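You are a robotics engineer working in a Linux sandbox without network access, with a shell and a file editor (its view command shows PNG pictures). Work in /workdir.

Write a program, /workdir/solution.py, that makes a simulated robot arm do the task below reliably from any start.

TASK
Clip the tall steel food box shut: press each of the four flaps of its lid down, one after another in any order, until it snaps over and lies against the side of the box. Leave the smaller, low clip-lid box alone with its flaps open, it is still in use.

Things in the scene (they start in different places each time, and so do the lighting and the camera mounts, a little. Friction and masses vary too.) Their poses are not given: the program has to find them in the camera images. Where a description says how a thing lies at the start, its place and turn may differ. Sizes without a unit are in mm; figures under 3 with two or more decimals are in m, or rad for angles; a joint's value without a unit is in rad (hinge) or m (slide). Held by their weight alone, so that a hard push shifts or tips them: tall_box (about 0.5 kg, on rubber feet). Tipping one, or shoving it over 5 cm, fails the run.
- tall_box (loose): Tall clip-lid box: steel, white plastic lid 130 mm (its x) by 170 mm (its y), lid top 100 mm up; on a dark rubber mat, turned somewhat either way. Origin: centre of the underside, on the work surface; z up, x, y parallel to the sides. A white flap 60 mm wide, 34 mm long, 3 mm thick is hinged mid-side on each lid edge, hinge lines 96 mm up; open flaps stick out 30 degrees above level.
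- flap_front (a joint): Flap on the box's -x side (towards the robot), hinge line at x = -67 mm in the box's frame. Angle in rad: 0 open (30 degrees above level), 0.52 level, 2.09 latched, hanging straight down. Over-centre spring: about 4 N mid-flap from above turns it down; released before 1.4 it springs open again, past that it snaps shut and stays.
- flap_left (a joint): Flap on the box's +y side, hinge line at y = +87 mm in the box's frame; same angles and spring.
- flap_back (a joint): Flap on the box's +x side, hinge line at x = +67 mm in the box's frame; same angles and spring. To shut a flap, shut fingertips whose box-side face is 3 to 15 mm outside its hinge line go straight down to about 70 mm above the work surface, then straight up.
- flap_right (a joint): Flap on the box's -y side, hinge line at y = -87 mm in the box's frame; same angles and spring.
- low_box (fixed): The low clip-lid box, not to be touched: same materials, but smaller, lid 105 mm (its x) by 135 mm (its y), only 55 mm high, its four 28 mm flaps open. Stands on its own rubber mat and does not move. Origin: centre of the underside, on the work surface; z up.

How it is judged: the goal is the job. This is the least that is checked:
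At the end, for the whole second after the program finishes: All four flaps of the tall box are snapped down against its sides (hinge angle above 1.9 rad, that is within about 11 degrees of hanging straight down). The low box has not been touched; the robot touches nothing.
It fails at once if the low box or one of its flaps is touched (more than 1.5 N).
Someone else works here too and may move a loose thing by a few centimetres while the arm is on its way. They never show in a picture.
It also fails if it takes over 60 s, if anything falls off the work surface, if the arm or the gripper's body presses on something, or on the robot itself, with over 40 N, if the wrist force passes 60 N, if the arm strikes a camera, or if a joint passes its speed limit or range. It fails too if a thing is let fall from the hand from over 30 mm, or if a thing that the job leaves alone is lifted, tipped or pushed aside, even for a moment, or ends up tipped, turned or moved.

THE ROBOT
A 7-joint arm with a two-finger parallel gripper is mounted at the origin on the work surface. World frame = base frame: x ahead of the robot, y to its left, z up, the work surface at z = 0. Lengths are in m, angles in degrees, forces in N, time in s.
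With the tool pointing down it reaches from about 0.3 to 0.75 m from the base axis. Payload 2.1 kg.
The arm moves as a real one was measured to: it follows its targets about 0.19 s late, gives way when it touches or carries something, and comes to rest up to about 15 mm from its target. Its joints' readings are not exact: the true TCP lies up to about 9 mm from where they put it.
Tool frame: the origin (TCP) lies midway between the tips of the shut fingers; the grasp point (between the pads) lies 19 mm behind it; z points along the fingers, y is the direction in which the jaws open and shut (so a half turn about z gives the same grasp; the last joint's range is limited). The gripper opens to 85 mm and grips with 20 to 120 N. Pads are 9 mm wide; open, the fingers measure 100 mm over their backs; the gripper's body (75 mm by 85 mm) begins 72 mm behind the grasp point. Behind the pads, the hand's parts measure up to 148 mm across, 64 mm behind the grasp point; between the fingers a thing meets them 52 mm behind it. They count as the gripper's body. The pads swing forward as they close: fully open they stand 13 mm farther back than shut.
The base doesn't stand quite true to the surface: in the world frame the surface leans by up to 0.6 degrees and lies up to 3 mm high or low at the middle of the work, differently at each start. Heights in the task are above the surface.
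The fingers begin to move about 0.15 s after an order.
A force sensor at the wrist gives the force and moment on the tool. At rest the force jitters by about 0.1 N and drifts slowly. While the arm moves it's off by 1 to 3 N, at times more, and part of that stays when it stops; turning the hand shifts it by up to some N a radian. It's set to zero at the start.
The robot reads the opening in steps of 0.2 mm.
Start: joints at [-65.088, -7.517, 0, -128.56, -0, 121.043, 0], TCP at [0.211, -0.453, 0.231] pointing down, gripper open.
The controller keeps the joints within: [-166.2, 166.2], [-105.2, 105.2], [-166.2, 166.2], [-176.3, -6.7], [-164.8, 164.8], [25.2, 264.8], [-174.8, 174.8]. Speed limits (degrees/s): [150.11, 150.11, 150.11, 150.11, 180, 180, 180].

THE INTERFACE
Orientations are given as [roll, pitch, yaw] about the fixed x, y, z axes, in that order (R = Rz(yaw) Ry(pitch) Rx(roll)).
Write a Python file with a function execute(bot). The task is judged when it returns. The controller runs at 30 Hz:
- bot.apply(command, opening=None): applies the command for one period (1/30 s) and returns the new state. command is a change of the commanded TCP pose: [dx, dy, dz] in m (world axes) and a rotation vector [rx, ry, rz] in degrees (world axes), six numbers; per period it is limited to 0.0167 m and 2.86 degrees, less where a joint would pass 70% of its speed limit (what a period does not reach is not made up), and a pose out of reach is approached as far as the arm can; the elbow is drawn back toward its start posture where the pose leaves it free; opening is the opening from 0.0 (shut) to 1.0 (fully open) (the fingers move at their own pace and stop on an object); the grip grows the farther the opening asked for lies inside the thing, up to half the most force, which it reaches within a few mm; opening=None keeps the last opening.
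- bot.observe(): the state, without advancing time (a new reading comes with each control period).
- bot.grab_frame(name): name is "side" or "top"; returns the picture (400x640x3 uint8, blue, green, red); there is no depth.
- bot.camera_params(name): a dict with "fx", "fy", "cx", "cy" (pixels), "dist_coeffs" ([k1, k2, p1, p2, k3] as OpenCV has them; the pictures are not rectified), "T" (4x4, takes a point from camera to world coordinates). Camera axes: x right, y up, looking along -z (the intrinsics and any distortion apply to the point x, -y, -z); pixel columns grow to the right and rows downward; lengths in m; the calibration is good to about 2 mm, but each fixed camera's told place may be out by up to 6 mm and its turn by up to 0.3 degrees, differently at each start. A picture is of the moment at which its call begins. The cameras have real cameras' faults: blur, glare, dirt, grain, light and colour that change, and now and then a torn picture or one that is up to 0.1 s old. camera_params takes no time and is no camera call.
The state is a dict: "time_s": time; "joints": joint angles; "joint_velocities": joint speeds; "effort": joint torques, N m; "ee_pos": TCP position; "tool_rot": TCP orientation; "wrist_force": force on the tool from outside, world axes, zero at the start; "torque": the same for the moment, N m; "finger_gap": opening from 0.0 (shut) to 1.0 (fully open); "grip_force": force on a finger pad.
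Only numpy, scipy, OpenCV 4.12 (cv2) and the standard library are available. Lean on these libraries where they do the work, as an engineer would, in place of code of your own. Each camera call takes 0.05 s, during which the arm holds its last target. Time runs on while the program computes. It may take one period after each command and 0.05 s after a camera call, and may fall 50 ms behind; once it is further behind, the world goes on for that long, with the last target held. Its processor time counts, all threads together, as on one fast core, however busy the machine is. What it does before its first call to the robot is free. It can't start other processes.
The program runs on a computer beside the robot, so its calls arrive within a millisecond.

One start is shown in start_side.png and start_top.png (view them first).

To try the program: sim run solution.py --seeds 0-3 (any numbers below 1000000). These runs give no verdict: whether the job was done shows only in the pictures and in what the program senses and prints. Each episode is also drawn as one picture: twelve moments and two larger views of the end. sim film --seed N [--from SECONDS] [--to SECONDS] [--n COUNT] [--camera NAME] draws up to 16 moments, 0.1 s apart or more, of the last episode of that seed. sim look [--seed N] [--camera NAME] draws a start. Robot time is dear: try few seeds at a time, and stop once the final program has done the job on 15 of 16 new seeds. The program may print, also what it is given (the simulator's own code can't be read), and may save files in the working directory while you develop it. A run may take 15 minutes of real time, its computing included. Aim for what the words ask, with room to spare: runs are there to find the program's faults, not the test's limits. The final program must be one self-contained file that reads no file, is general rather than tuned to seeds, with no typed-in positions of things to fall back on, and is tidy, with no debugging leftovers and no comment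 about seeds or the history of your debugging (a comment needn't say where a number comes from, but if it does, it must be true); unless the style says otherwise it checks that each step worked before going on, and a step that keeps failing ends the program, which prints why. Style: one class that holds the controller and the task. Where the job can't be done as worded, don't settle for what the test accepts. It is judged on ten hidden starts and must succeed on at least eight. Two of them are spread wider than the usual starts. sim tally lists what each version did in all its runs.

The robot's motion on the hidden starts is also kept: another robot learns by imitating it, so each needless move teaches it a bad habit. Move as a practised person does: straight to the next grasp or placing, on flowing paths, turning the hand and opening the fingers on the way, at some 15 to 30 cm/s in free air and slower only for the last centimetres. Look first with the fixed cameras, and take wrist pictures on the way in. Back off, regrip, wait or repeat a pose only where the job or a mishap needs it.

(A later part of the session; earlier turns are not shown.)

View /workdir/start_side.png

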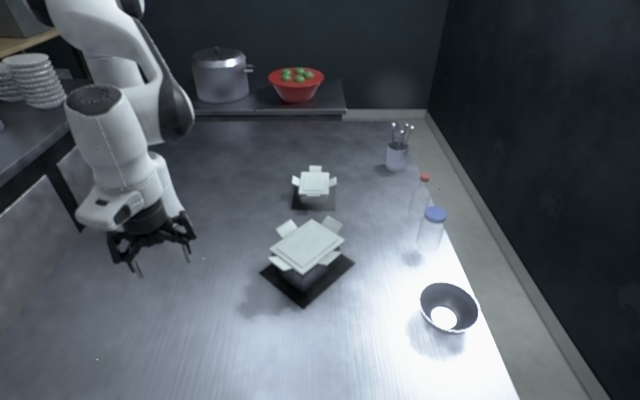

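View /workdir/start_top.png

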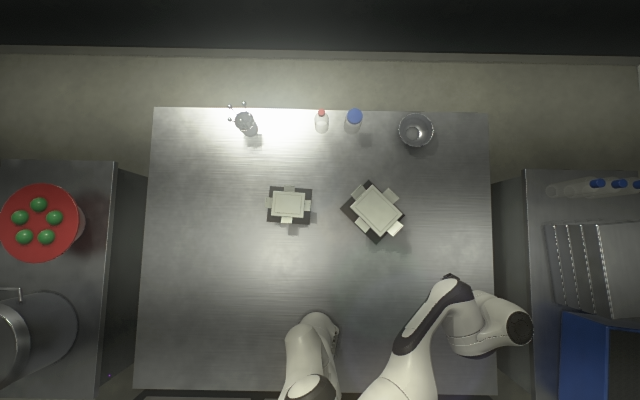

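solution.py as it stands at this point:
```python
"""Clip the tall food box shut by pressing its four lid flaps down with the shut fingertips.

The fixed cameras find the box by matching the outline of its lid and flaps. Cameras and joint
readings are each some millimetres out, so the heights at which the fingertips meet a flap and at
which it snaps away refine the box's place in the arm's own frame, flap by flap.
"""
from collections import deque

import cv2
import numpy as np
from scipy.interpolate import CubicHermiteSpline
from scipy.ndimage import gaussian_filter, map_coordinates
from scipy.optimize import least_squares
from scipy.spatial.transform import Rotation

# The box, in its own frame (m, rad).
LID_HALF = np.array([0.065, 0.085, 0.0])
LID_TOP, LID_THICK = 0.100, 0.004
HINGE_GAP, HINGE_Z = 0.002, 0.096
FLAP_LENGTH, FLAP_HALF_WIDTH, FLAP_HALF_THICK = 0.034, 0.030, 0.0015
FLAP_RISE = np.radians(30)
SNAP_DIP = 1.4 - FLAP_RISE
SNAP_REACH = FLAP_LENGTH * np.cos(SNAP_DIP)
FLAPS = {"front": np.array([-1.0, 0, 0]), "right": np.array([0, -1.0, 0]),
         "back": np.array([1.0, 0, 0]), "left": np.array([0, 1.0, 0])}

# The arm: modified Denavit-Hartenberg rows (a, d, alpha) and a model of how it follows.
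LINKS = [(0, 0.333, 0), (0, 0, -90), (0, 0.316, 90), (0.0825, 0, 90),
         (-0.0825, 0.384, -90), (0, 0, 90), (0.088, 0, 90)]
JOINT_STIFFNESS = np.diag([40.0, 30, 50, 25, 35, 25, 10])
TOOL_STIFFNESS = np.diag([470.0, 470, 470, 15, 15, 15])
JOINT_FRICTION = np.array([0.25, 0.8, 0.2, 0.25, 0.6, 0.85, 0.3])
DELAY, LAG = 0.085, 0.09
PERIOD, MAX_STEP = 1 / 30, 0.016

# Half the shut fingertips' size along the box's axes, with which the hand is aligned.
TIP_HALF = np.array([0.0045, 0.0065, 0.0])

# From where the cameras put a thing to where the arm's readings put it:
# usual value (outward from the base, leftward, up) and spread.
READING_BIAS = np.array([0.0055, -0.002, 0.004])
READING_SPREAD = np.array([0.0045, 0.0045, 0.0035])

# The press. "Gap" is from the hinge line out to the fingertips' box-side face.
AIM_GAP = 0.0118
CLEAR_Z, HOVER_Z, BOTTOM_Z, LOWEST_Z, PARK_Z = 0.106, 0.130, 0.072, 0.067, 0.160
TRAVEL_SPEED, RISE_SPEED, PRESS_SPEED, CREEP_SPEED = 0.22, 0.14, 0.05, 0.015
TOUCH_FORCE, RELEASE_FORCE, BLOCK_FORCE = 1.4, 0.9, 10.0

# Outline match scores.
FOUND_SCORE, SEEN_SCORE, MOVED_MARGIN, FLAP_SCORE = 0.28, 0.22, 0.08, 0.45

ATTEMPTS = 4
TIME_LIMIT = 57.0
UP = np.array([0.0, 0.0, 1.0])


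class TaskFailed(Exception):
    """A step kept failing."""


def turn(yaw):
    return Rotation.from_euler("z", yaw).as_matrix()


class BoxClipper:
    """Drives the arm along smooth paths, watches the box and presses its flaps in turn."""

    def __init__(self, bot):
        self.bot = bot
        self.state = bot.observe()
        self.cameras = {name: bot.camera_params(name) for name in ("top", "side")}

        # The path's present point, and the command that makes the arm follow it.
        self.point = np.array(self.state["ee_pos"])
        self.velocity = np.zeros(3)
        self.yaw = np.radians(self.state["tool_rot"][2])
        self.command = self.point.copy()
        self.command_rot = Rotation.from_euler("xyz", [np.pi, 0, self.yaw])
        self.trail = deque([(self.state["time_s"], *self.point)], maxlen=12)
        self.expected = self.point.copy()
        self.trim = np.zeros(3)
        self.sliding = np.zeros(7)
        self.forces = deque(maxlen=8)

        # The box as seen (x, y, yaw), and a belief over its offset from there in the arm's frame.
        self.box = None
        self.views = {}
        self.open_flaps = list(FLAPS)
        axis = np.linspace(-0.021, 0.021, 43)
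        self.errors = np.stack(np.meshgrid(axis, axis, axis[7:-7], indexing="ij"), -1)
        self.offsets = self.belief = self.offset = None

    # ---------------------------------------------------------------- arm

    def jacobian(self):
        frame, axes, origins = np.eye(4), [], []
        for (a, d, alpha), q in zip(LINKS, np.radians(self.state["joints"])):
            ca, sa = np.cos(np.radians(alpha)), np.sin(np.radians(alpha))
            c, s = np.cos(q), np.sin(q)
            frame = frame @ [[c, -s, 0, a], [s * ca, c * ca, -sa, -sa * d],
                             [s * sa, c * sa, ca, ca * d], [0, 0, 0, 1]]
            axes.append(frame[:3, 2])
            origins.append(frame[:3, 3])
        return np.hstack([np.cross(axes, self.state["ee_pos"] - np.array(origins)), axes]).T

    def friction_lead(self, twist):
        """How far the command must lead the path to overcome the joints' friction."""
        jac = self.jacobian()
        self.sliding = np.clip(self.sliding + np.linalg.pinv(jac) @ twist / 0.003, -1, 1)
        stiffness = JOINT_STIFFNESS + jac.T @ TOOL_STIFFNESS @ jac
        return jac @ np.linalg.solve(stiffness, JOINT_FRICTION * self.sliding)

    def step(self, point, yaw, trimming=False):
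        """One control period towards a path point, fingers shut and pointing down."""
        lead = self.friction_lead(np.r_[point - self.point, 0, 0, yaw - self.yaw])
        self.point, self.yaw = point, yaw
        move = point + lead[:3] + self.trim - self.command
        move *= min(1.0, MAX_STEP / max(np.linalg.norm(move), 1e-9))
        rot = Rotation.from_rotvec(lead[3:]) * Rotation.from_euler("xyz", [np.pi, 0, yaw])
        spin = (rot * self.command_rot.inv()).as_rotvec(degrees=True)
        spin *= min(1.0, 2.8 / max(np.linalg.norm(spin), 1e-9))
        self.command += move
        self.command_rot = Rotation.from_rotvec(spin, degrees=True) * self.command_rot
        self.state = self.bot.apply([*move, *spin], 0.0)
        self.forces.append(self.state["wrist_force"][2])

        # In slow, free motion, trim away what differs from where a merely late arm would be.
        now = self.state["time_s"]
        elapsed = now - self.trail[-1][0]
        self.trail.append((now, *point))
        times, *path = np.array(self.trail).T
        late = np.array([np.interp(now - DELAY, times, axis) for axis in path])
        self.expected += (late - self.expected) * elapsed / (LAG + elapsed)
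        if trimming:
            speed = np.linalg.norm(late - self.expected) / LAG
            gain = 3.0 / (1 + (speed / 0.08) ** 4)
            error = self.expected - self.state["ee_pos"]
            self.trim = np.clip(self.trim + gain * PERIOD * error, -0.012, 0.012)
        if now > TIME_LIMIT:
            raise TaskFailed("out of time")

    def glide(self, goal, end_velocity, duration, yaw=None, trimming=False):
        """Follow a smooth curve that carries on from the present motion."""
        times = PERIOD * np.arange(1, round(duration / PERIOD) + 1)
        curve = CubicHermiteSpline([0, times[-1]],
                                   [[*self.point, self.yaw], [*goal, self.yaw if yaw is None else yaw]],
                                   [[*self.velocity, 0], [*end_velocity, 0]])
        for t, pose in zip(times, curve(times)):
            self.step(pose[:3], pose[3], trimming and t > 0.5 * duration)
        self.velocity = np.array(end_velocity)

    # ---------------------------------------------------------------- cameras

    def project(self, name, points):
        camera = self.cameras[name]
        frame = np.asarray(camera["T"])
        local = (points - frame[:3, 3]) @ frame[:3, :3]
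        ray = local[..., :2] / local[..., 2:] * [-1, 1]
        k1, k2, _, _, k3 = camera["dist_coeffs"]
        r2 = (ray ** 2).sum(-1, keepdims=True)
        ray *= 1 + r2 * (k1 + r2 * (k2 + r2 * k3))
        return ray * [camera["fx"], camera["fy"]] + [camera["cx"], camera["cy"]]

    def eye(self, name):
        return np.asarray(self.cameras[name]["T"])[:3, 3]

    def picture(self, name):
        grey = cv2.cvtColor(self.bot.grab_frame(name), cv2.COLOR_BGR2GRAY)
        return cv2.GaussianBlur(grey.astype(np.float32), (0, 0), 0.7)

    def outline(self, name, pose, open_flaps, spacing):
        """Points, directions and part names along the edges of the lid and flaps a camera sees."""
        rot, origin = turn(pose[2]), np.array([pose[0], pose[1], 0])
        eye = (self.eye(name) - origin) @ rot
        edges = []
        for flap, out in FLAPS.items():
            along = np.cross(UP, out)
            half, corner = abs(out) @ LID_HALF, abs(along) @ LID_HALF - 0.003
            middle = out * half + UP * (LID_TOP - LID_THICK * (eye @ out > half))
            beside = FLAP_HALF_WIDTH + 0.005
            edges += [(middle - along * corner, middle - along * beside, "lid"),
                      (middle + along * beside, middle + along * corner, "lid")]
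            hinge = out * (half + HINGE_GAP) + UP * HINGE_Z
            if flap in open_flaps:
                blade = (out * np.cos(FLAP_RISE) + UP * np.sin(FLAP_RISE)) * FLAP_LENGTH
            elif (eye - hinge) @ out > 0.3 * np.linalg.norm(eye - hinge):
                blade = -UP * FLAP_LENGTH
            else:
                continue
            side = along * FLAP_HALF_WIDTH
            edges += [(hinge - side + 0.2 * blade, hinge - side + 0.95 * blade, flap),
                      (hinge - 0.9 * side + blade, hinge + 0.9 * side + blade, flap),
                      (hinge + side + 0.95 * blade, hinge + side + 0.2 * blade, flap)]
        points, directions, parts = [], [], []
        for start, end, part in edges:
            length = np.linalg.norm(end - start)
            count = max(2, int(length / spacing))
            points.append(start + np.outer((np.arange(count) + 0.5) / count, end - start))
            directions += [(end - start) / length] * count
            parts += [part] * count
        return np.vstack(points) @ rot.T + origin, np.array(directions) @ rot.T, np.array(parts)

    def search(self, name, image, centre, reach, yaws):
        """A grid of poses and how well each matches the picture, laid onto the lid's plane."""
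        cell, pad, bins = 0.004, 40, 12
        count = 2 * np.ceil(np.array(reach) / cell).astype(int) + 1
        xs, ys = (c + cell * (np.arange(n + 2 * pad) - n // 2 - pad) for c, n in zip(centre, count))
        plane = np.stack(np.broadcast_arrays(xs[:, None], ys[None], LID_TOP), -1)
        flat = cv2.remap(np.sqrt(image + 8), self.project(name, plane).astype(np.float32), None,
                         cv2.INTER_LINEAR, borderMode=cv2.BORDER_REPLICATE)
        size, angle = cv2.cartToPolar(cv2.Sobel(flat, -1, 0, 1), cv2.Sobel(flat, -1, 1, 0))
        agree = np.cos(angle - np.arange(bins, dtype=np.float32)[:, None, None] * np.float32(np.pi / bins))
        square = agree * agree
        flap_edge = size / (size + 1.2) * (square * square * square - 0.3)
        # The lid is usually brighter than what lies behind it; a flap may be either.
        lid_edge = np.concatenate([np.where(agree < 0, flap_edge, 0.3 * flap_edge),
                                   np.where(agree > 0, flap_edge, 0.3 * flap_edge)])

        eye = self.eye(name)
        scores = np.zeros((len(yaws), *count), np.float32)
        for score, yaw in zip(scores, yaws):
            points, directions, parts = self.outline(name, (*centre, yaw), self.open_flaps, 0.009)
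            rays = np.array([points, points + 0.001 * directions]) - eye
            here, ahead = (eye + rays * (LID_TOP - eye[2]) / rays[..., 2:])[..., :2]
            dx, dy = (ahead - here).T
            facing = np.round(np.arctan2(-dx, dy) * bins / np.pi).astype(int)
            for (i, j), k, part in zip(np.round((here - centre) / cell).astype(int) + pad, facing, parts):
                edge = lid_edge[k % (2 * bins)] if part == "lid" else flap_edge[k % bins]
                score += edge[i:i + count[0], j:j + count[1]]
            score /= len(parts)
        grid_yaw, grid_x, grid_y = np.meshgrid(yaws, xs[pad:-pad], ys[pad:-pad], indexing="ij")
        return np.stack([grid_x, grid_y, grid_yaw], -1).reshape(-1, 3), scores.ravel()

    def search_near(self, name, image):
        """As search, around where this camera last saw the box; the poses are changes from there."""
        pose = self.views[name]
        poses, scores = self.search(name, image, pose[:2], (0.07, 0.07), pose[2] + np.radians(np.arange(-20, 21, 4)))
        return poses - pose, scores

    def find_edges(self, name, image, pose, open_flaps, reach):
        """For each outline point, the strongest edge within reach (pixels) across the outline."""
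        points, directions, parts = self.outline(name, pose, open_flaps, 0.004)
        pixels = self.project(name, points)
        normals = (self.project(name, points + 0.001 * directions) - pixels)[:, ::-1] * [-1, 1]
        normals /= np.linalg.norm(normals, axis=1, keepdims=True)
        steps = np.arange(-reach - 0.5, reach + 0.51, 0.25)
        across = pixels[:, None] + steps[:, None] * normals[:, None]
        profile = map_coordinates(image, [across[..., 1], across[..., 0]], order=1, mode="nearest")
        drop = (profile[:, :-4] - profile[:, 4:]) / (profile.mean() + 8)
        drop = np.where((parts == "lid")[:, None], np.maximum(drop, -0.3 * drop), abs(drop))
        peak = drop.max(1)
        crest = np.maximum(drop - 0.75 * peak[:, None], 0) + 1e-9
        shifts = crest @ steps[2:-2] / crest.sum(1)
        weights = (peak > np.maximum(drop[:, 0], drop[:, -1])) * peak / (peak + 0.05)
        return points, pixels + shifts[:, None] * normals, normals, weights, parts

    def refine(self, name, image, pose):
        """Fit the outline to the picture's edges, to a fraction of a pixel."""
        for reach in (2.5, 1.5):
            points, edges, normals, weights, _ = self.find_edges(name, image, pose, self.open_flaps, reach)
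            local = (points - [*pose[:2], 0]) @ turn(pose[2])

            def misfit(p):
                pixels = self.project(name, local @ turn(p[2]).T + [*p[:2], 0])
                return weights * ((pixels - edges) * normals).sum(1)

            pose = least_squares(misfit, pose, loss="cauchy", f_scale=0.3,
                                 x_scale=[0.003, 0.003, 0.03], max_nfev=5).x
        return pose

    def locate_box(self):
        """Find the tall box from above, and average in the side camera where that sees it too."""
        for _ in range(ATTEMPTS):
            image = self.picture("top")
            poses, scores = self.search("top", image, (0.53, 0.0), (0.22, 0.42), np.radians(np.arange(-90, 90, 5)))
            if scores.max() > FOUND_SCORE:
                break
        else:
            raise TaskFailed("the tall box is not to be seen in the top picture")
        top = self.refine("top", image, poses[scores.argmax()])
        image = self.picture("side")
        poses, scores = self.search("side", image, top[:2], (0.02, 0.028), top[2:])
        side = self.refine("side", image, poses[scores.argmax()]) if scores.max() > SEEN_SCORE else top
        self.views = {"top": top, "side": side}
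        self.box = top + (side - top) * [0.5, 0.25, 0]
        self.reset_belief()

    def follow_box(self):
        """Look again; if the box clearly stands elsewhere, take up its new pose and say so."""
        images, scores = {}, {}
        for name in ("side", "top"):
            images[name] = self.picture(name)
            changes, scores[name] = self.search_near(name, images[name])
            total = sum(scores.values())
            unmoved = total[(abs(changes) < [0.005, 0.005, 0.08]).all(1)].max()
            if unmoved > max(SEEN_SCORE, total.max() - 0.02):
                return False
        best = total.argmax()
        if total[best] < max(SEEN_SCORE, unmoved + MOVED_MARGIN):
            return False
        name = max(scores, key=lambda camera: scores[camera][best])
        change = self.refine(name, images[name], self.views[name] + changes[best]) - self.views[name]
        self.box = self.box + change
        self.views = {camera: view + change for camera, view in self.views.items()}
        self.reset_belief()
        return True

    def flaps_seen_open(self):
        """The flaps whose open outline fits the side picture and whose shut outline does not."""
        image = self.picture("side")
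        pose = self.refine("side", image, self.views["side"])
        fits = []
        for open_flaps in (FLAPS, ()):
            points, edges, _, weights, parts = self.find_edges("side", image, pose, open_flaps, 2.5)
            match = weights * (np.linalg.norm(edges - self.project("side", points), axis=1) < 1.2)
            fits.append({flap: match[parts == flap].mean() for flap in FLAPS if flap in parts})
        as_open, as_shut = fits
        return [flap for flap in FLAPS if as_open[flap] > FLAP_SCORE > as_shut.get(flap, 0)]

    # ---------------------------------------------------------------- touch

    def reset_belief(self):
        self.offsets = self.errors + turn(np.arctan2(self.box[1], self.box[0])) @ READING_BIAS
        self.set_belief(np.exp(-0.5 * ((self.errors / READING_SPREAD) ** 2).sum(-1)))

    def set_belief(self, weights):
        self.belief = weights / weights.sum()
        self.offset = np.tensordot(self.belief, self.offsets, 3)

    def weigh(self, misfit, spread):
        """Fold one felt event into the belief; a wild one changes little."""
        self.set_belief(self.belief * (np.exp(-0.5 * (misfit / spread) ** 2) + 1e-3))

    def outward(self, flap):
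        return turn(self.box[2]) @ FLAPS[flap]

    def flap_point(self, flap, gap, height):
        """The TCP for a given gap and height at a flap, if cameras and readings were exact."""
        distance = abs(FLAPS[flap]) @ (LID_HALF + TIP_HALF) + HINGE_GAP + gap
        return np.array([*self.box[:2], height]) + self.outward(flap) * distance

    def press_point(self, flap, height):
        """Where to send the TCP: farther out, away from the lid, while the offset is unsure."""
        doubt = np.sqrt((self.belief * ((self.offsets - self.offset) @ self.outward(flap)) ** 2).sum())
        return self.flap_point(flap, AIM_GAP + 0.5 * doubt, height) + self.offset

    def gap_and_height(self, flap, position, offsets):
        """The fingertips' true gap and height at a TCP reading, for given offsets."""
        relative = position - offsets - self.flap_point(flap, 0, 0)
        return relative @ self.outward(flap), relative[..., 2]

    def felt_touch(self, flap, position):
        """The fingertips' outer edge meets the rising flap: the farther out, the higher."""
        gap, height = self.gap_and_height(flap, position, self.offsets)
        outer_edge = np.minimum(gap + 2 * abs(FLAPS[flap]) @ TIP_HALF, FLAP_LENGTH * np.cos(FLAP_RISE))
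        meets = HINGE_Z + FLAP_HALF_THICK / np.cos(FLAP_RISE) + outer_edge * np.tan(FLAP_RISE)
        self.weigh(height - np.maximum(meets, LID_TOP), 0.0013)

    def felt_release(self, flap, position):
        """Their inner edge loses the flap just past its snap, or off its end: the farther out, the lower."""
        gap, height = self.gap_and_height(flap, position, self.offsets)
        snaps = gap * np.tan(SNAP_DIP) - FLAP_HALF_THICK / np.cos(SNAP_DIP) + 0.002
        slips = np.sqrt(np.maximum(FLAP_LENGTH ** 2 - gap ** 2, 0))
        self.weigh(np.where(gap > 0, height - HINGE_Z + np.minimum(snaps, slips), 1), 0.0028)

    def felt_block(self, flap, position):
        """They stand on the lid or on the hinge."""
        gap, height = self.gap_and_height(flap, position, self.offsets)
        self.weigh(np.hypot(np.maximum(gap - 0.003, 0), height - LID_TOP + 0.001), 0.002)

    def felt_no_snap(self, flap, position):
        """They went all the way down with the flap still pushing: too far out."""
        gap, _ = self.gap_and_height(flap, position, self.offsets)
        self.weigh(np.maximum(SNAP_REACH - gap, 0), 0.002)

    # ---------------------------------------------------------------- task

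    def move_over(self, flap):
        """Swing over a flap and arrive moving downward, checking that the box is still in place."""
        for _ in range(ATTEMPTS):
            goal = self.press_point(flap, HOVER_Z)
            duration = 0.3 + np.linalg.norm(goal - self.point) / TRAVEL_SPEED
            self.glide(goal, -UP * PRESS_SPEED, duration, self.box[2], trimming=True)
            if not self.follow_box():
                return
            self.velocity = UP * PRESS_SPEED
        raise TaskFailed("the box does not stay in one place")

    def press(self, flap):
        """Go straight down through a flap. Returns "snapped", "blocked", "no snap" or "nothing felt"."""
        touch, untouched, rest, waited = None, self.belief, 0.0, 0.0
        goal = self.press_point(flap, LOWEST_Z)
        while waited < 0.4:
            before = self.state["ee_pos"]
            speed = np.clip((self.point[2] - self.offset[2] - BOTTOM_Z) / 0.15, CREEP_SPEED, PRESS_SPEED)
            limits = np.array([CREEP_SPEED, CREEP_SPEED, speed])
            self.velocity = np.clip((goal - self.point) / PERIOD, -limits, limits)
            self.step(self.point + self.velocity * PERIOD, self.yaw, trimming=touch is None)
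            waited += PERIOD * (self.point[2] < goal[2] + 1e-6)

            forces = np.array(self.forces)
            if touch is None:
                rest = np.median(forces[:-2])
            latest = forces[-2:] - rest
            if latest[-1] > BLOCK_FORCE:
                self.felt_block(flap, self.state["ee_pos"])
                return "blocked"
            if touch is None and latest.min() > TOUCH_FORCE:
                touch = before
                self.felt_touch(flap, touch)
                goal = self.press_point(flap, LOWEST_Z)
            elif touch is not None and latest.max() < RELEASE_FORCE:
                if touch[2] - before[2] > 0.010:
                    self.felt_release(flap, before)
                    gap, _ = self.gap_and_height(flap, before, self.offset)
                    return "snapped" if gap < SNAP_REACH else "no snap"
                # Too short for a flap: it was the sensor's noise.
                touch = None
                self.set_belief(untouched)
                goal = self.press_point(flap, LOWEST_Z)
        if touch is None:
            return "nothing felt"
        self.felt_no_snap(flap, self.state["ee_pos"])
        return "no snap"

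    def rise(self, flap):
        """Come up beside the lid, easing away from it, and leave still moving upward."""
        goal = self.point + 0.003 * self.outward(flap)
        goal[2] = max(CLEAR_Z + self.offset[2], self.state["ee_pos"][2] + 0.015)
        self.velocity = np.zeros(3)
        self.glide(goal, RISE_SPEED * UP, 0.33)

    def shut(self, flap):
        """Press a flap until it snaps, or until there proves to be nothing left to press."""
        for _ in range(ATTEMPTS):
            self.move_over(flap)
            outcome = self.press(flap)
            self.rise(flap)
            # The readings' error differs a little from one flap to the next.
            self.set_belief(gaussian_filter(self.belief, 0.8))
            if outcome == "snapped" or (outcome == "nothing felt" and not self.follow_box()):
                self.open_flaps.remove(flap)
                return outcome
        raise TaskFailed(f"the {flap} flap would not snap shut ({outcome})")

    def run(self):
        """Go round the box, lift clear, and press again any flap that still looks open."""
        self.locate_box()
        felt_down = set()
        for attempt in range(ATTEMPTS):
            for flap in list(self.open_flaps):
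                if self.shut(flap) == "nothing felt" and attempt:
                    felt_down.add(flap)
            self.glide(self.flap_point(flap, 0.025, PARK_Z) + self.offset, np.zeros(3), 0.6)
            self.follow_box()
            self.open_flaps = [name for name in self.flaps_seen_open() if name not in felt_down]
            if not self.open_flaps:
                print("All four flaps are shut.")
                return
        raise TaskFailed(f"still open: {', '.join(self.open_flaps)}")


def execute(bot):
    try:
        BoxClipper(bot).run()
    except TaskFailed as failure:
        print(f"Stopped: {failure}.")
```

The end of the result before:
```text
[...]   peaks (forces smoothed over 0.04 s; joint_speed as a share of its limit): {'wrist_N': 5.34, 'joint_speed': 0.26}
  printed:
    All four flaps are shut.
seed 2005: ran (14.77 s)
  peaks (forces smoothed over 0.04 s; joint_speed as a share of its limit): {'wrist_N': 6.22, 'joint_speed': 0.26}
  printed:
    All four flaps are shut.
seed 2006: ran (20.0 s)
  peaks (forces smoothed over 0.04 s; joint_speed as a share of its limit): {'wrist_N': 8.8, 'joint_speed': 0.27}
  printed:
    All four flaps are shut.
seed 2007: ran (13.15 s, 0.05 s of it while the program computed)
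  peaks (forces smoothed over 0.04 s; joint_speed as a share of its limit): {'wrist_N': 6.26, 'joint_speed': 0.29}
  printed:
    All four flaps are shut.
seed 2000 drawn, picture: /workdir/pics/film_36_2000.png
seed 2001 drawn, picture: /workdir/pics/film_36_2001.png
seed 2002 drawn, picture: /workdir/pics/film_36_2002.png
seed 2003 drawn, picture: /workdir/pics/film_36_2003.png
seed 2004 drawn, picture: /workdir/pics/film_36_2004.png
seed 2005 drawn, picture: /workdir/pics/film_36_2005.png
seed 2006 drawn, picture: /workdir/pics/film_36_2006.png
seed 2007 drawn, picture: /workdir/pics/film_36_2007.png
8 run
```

```bash
cd /workdir; cat > mont.py <<'E'
import sys,cv2,numpy as np
T=[]
for f in sys.argv[1:]:
    im=cv2.imread(f); a=im[800:1000,170:430]; b=im[830:1030,790:1010]
    v=cv2.resize(np.hstack([a,b]),None,fx=1.8,fy=1.8,interpolation=cv2.INTER_CUBIC); v=(255*(v/255.)**.75).astype(np.uint8); cv2.putText(v,f[-8:-4],(5,20),0,.7,(0,255,255),2); T.append(v)
cv2.imwrite('b.png',np.vstack([np.hstack(T[i:i+2]) for i in range(0,len(T),2)]))
E
python3 mont.py pics/film_36_200?.png; sed -i 's/= 0.25, 0.22, 0.08, 0.45/= 0.28, 0.22, 0.08, 0.45/' solution_notes.py; cat solution_notes.py wrap.py > dev.py; sim run dev.py --seeds 2006
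```

View /workdir/b.png

```text
seed 2006: ran (20.0 s)
  peaks (forces smoothed over 0.04 s; joint_speed as a share of its limit): {'wrist_N': 8.79, 'joint_speed': 0.27}
  printed:
    All four flaps are shut.
    4328615
    0.00 found 0.45243353
    0.00 located [ 0.504  0.245 -0.086] [ 0.503  0.236 -0.088] [ 0.503  0.243 -0.086] 0.4010878
    3.77 look side [0. 0. 0.] 0.38 0.38
    4.62 touch front gap 6.0 z 105.8 off [ 1.5  1.  -0.6] final gap 5.0
    5.18 release front gap 7.9 z 88.5 off [-0.4  1.1  0.4] final gap 7.0
    5.18 outcome snapped
    6.45 look side [0.    0.004 0.   ] 0.28 0.28
    7.00 touch right gap 12.8 z 115.7 off [-0.3  4.   1. ] final gap 17.7
    7.80 release right gap 5.0 z 83.5 off [-0.1  5.4  0.6] final gap 9.8
    7.80 outcome snapped
    9.07 look side [0. 0. 0.] 0.33 0.33
    9.68 touch back gap 12.2 z 112.9 off [-1.1  5.7  1.3] final gap 13.1
    10.48 release back gap 14.6 z 81.1 off [-0.4  5.7  1.7] final gap 15.6
    10.48 outcome snapped
    11.75 look side [0. 0. 0.] 0.36 0.36
    12.40 touch left gap 16.2 z 112.4 off [-0.4  6.1  1.5] final gap 11.4
    13.13 release left gap 16.5 z 81.6 off [-0.5  4.9  1. ] final gap 11.7
    13.13 outcome snapped
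    14.07 look side [0. 0. 0.] 0.35 0.35
    14.07 open [0.079 0.501 0.079 0.054 0.    0.421 0.    0.   ]
    15.50 look side [0.    0.004 0.   ] 0.42 0.42
    17.62 outcome nothing felt
    17.95 look side [0.    0.004 0.   ] 0.3 0.3
    18.60 look side [0. 0. 0.] 0.41 0.41
    18.60 open [0.079 0.471 0.094 0.007 0.    0.413 0.    0.   ]
seed 2006 drawn, picture: /workdir/pics/film_37_2006.png
1 run
```

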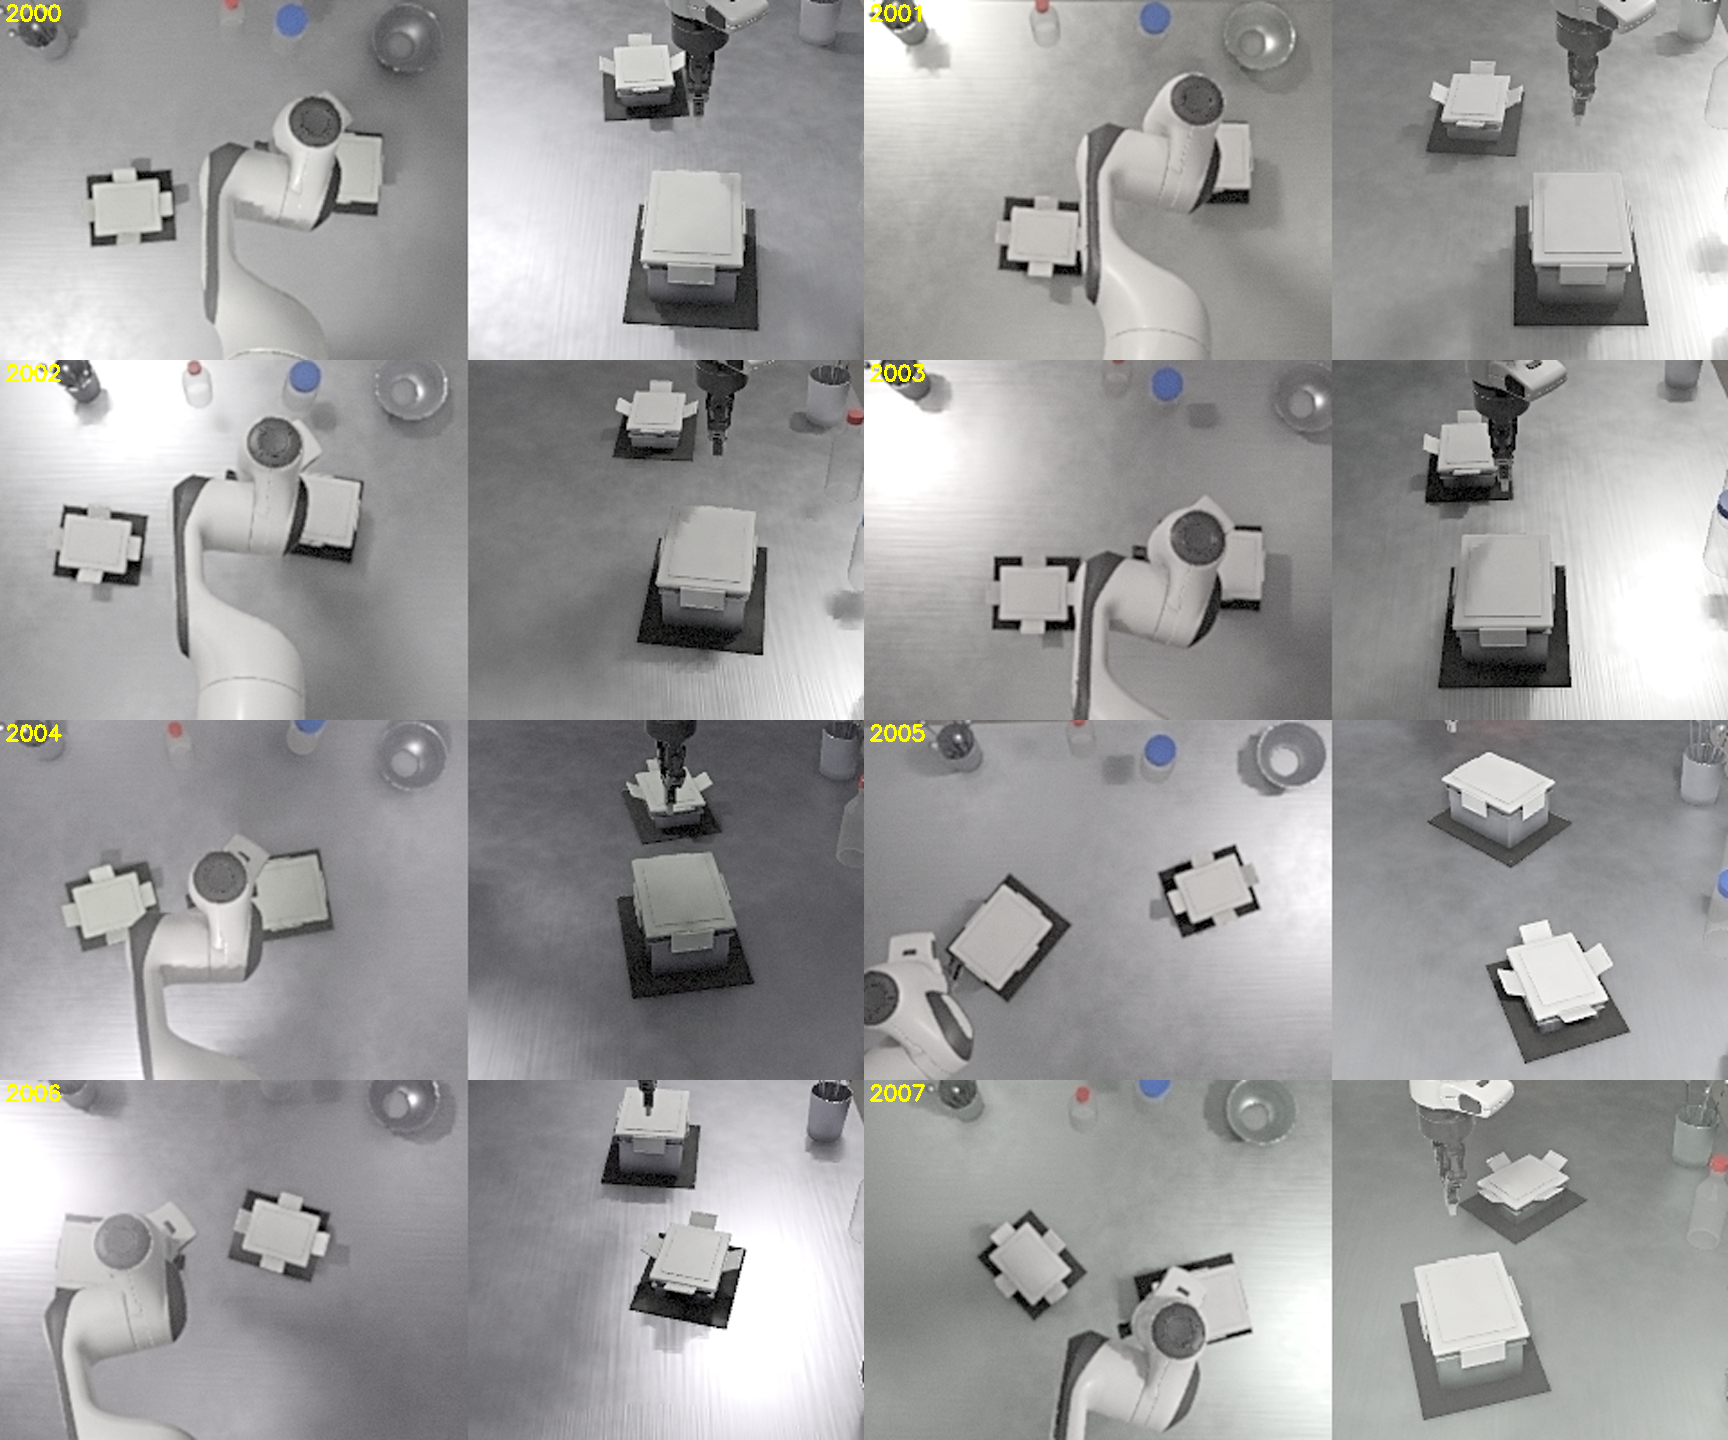

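```bash
cd /workdir; python3 - <<'E'
for f in('solution.py','solution_notes.py'):
    s=open(f).read()
    s=s.replace("as_open[flap] > FLAP_SCORE > as_shut.get(flap, 0)]","as_open[flap] > max(OPEN_SCORE, as_shut.get(flap, 0) + OPEN_MARGIN)]")
    s=s.replace("FOUND_SCORE, SEEN_SCORE, MOVED_MARGIN, FLAP_SCORE = 0.28, 0.22, 0.08, 0.45","FOUND_SCORE, SEEN_SCORE, MOVED_MARGIN = 0.28, 0.22, 0.08\nOPEN_SCORE, OPEN_MARGIN = 0.45, 0.35")
    s=s.replace("fits the side picture and whose shut outline does not.","fits the side picture, and clearly better than the shut one.")
    open(f,'w').write(s)
E
cat > off2.py <<'E'
import pickle,glob
from solution import *
class B:
    def __init__(s,d): s.d=d
    def observe(s): return s.d['L'][0]
    def camera_params(s,n): return s.d['cams'][n]
    def grab_frame(s,n): return s.im
a=b_=n=0
for f in glob.glob('data/r_*')+glob.glob('old/r_*'):
    d=pickle.load(open(f,'rb')); b=B(d); k=BoxClipper(b); k.views=d['views']; side=[x[2] for x in d['F'] if x[0]=='side']
    b.im=side[0]; a+=len(k.flaps_seen_open()); k.open_flaps=[]; b.im=side[-1]; b_+=len(k.flaps_seen_open()); n+=4
print('open seen',a,'of',n,' false open',b_)
E
python3 off2.py; grep -n "OPEN_\|FLAP_SCORE" solution.py; sim run solution.py --seeds 3000-3007 | tee f2.txt
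```

```text
open seen 66 of 76  false open 0
52:OPEN_SCORE, OPEN_MARGIN = 0.45, 0.35
320:        return [flap for flap in FLAPS if as_open[flap] > max(OPEN_SCORE, as_shut.get(flap, 0) + OPEN_MARGIN)]
seed 3000: ran (13.42 s, 0.06 s of it while the program computed)
  peaks (forces smoothed over 0.04 s; joint_speed as a share of its limit): {'wrist_N': 7.11, 'joint_speed': 0.22}
  printed:
    All four flaps are shut.
seed 3001: ran (13.46 s, 0.06 s of it while the program computed)
  peaks (forces smoothed over 0.04 s; joint_speed as a share of its limit): {'wrist_N': 5.92, 'joint_speed': 0.28}
  printed:
    All four flaps are shut.
seed 3002: ran (14.1 s)
  peaks (forces smoothed over 0.04 s; joint_speed as a share of its limit): {'wrist_N': 5.91, 'joint_speed': 0.2}
  printed:
    All four flaps are shut.
seed 3003: ran (15.62 s, 0.05 s of it while the program computed)
  peaks (forces smoothed over 0.04 s; joint_speed as a share of its limit): {'wrist_N': 5.18, 'joint_speed': 0.27}
  printed:
    All four flaps are shut.
seed 3004: ran (15.4 s)
  peaks (forces smoothed over 0.04 s; joint_speed as a share of its limit): {'wrist_N': 6.04, 'joint_speed': 0.23}
  printed:
    All four flaps are shut.
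seed 3005: ran (14.05 s, 0.08 s of it while the program computed)
  peaks (forces smoothed over 0.04 s; joint_speed as a share of its limit): {'wrist_N': 5.2, 'joint_speed': 0.34}
  printed:
    All four flaps are shut.
seed 3006: ran (14.12 s, 0.05 s of it while the program computed)
  peaks (forces smoothed over 0.04 s; joint_speed as a share of its limit): {'wrist_N': 5.05, 'joint_speed': 0.28}
  printed:
    All four flaps are shut.
seed 3007: ran (13.6 s)
  peaks (forces smoothed over 0.04 s; joint_speed as a share of its limit): {'wrist_N': 5.3, 'joint_speed': 0.29}
  printed:
    All four flaps are shut.
seed 3000 drawn, picture: /workdir/pics/film_45_3000.png
seed 3001 drawn, picture: /workdir/pics/film_45_3001.png
seed 3002 drawn, picture: /workdir/pics/film_45_3002.png
seed 3003 drawn, picture: /workdir/pics/film_45_3003.png
seed 3004 drawn, picture: /workdir/pics/film_45_3004.png
seed 3005 drawn, picture: /workdir/pics/film_45_3005.png
seed 3006 drawn, picture: /workdir/pics/film_45_3006.png
seed 3007 drawn, picture: /workdir/pics/film_45_3007.png
8 run
```

```bash
cd /workdir; python3 mont.py pics/film_45_300?.png; cp b.png a.png; sim run solution.py --seeds 3008-3015 | tee f3.txt; python3 mont.py $(grep drawn f3.txt | awk '{print $NF}'); sim tally | tail -8
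```

View /workdir/a.png

View /workdir/b.png

```text
seed 3008: ran (15.33 s)
  peaks (forces smoothed over 0.04 s; joint_speed as a share of its limit): {'wrist_N': 5.87, 'joint_speed': 0.3}
  printed:
    All four flaps are shut.
seed 3009: ran (15.27 s)
  peaks (forces smoothed over 0.04 s; joint_speed as a share of its limit): {'wrist_N': 5.51, 'joint_speed': 0.28}
  printed:
    All four flaps are shut.
seed 3010: ran (13.97 s, 0.07 s of it while the program computed)
  peaks (forces smoothed over 0.04 s; joint_speed as a share of its limit): {'wrist_N': 5.72, 'joint_speed': 0.21}
  printed:
    All four flaps are shut.
seed 3011: ran (14.73 s)
  peaks (forces smoothed over 0.04 s; joint_speed as a share of its limit): {'wrist_N': 5.41, 'joint_speed': 0.24}
  printed:
    All four flaps are shut.
seed 3012: ran (13.47 s)
  peaks (forces smoothed over 0.04 s; joint_speed as a share of its limit): {'wrist_N': 5.31, 'joint_speed': 0.21}
  printed:
    All four flaps are shut.
seed 3013: ran (13.85 s, 0.08 s of it while the program computed)
  peaks (forces smoothed over 0.04 s; joint_speed as a share of its limit): {'wrist_N': 7.25, 'joint_speed': 0.23}
  printed:
    All four flaps are shut.
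seed 3014: ran (14.07 s)
  peaks (forces smoothed over 0.04 s; joint_speed as a share of its limit): {'wrist_N': 8.47, 'joint_speed': 0.31}
  printed:
    All four flaps are shut.
seed 3015: ran (14.23 s)
  peaks (forces smoothed over 0.04 s; joint_speed as a share of its limit): {'wrist_N': 5.9, 'joint_speed': 0.21}
  printed:
    All four flaps are shut.
seed 3008 drawn, picture: /workdir/pics/film_53_3008.png
seed 3009 drawn, picture: /workdir/pics/film_53_3009.png
seed 3010 drawn, picture: /workdir/pics/film_53_3010.png
seed 3011 drawn, picture: /workdir/pics/film_53_3011.png
seed 3012 drawn, picture: /workdir/pics/film_53_3012.png
seed 3013 drawn, picture: /workdir/pics/film_53_3013.png
seed 3014 drawn, picture: /workdir/pics/film_53_3014.png
seed 3015 drawn, picture: /workdir/pics/film_53_3015.png
8 run
version 4, dev.py: 2 runs, on seeds 3-4; peak wrist force 5 N, highest fall 0 mm, largest shift of a thing to be left alone 0 mm
version 5, dev.py: 6 runs, on seeds 0-2,5-7; peak wrist force 20 N, highest fall 0 mm, largest shift of a thing to be left alone 0 mm
version 6, dev.py: 6 runs, on seeds 10-15; peak wrist force 6 N, highest fall 0 mm, largest shift of a thing to be left alone 0 mm
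version 7, devA.py: 2 runs, on seeds 2,5; peak wrist force 7 N, highest fall 0 mm, largest shift of a thing to be left alone 0 mm
version 8, devB.py: 2 runs, on seeds 3,6; peak wrist force 15 N, highest fall 0 mm, largest shift of a thing to be left alone 0 mm
version 9, solution.py: 8 runs, on seeds 2000-2007; peak wrist force 9 N, highest fall 0 mm, largest shift of a thing to be left alone 0 mm
version 10, dev.py: 1 runs, on seeds 2006; peak wrist force 9 N, highest fall 0 mm, largest shift of a thing to be left alone 0 mm
version 11, solution.py as it stands: 16 runs, on seeds 3000-3015; peak wrist force 8 N, highest fall 0 mm, largest shift of a thing to be left alone 0 mm
```

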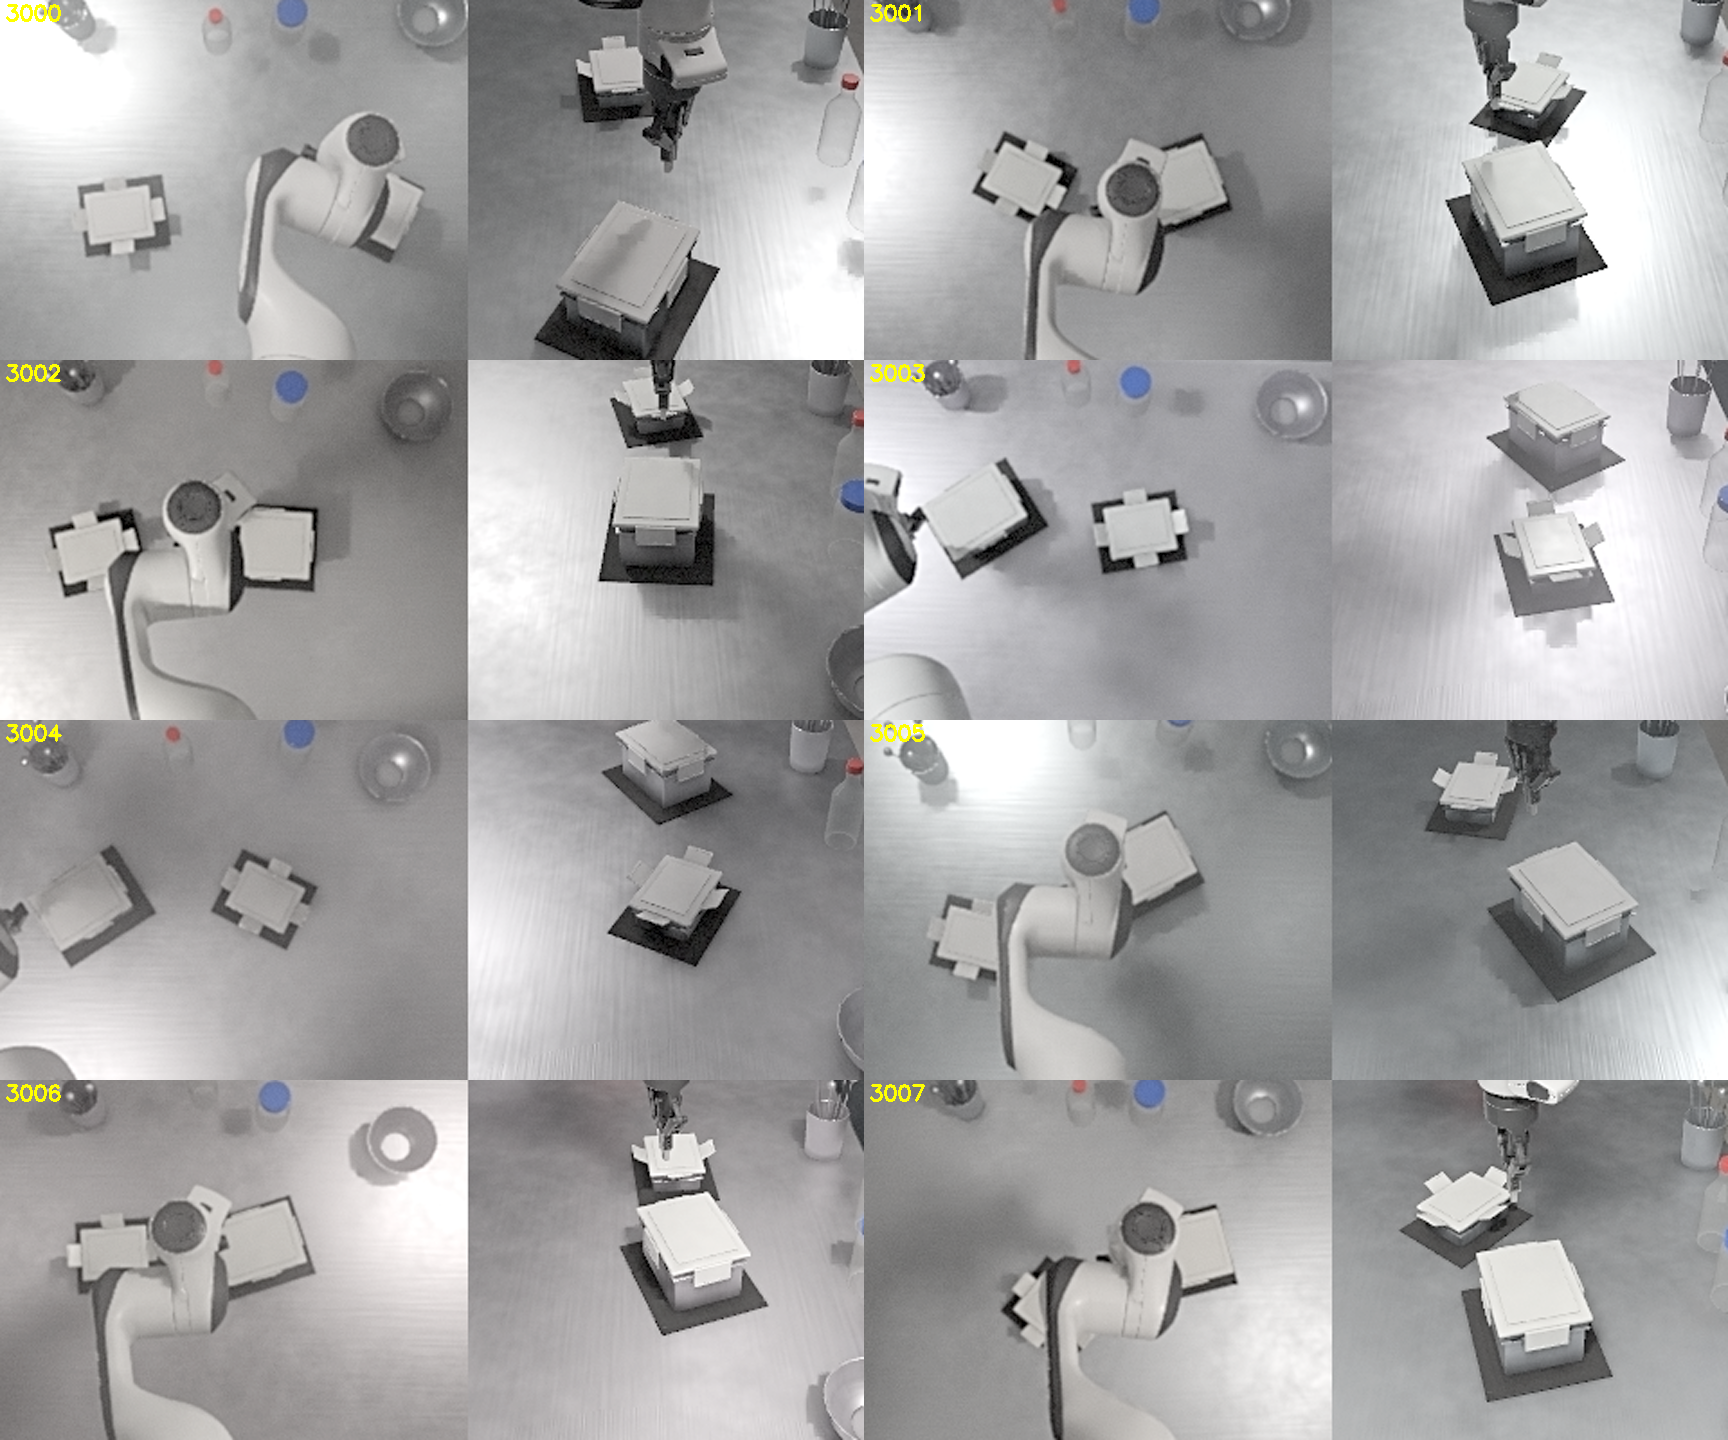

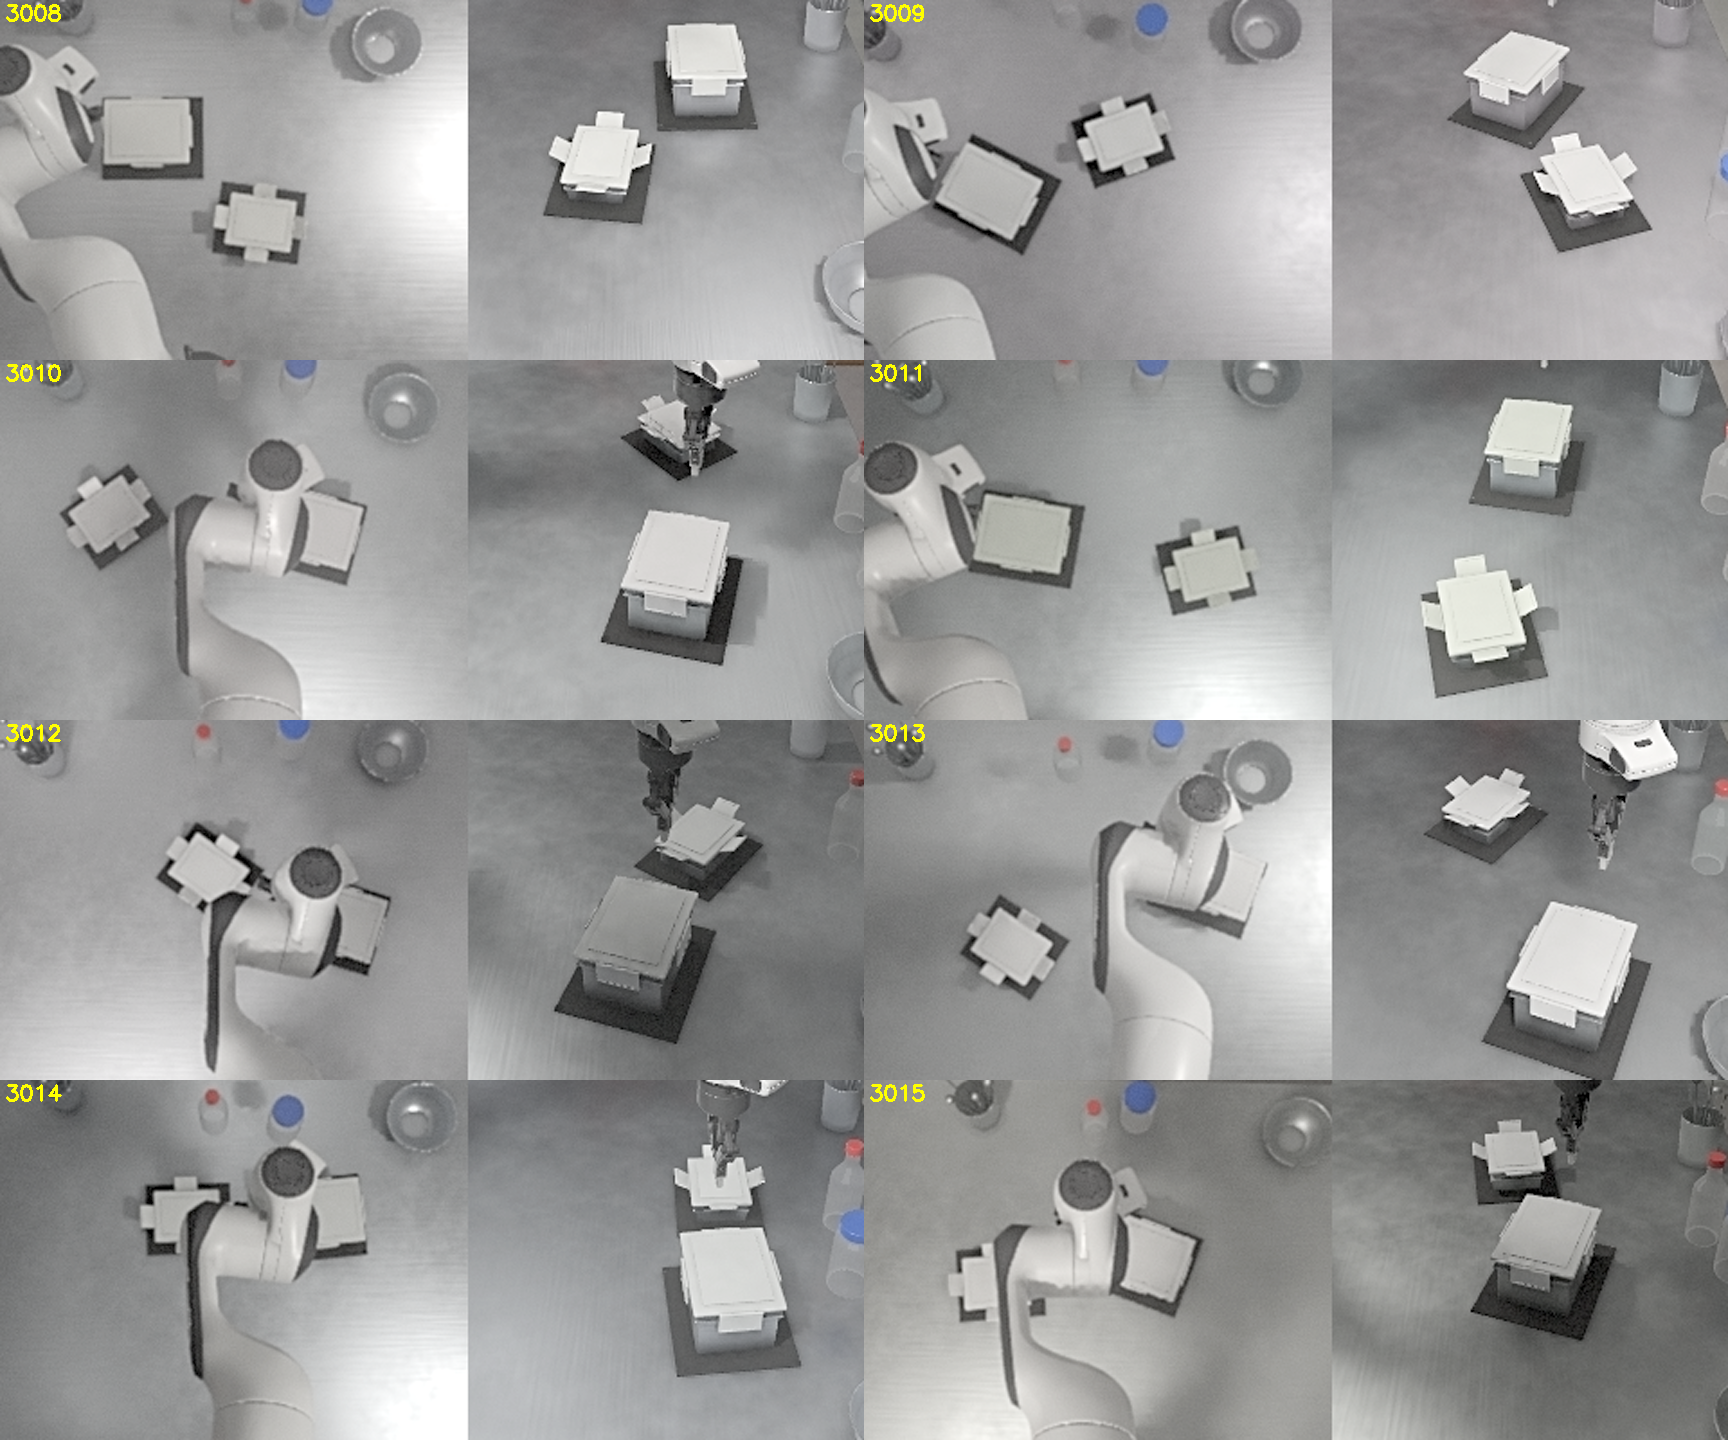

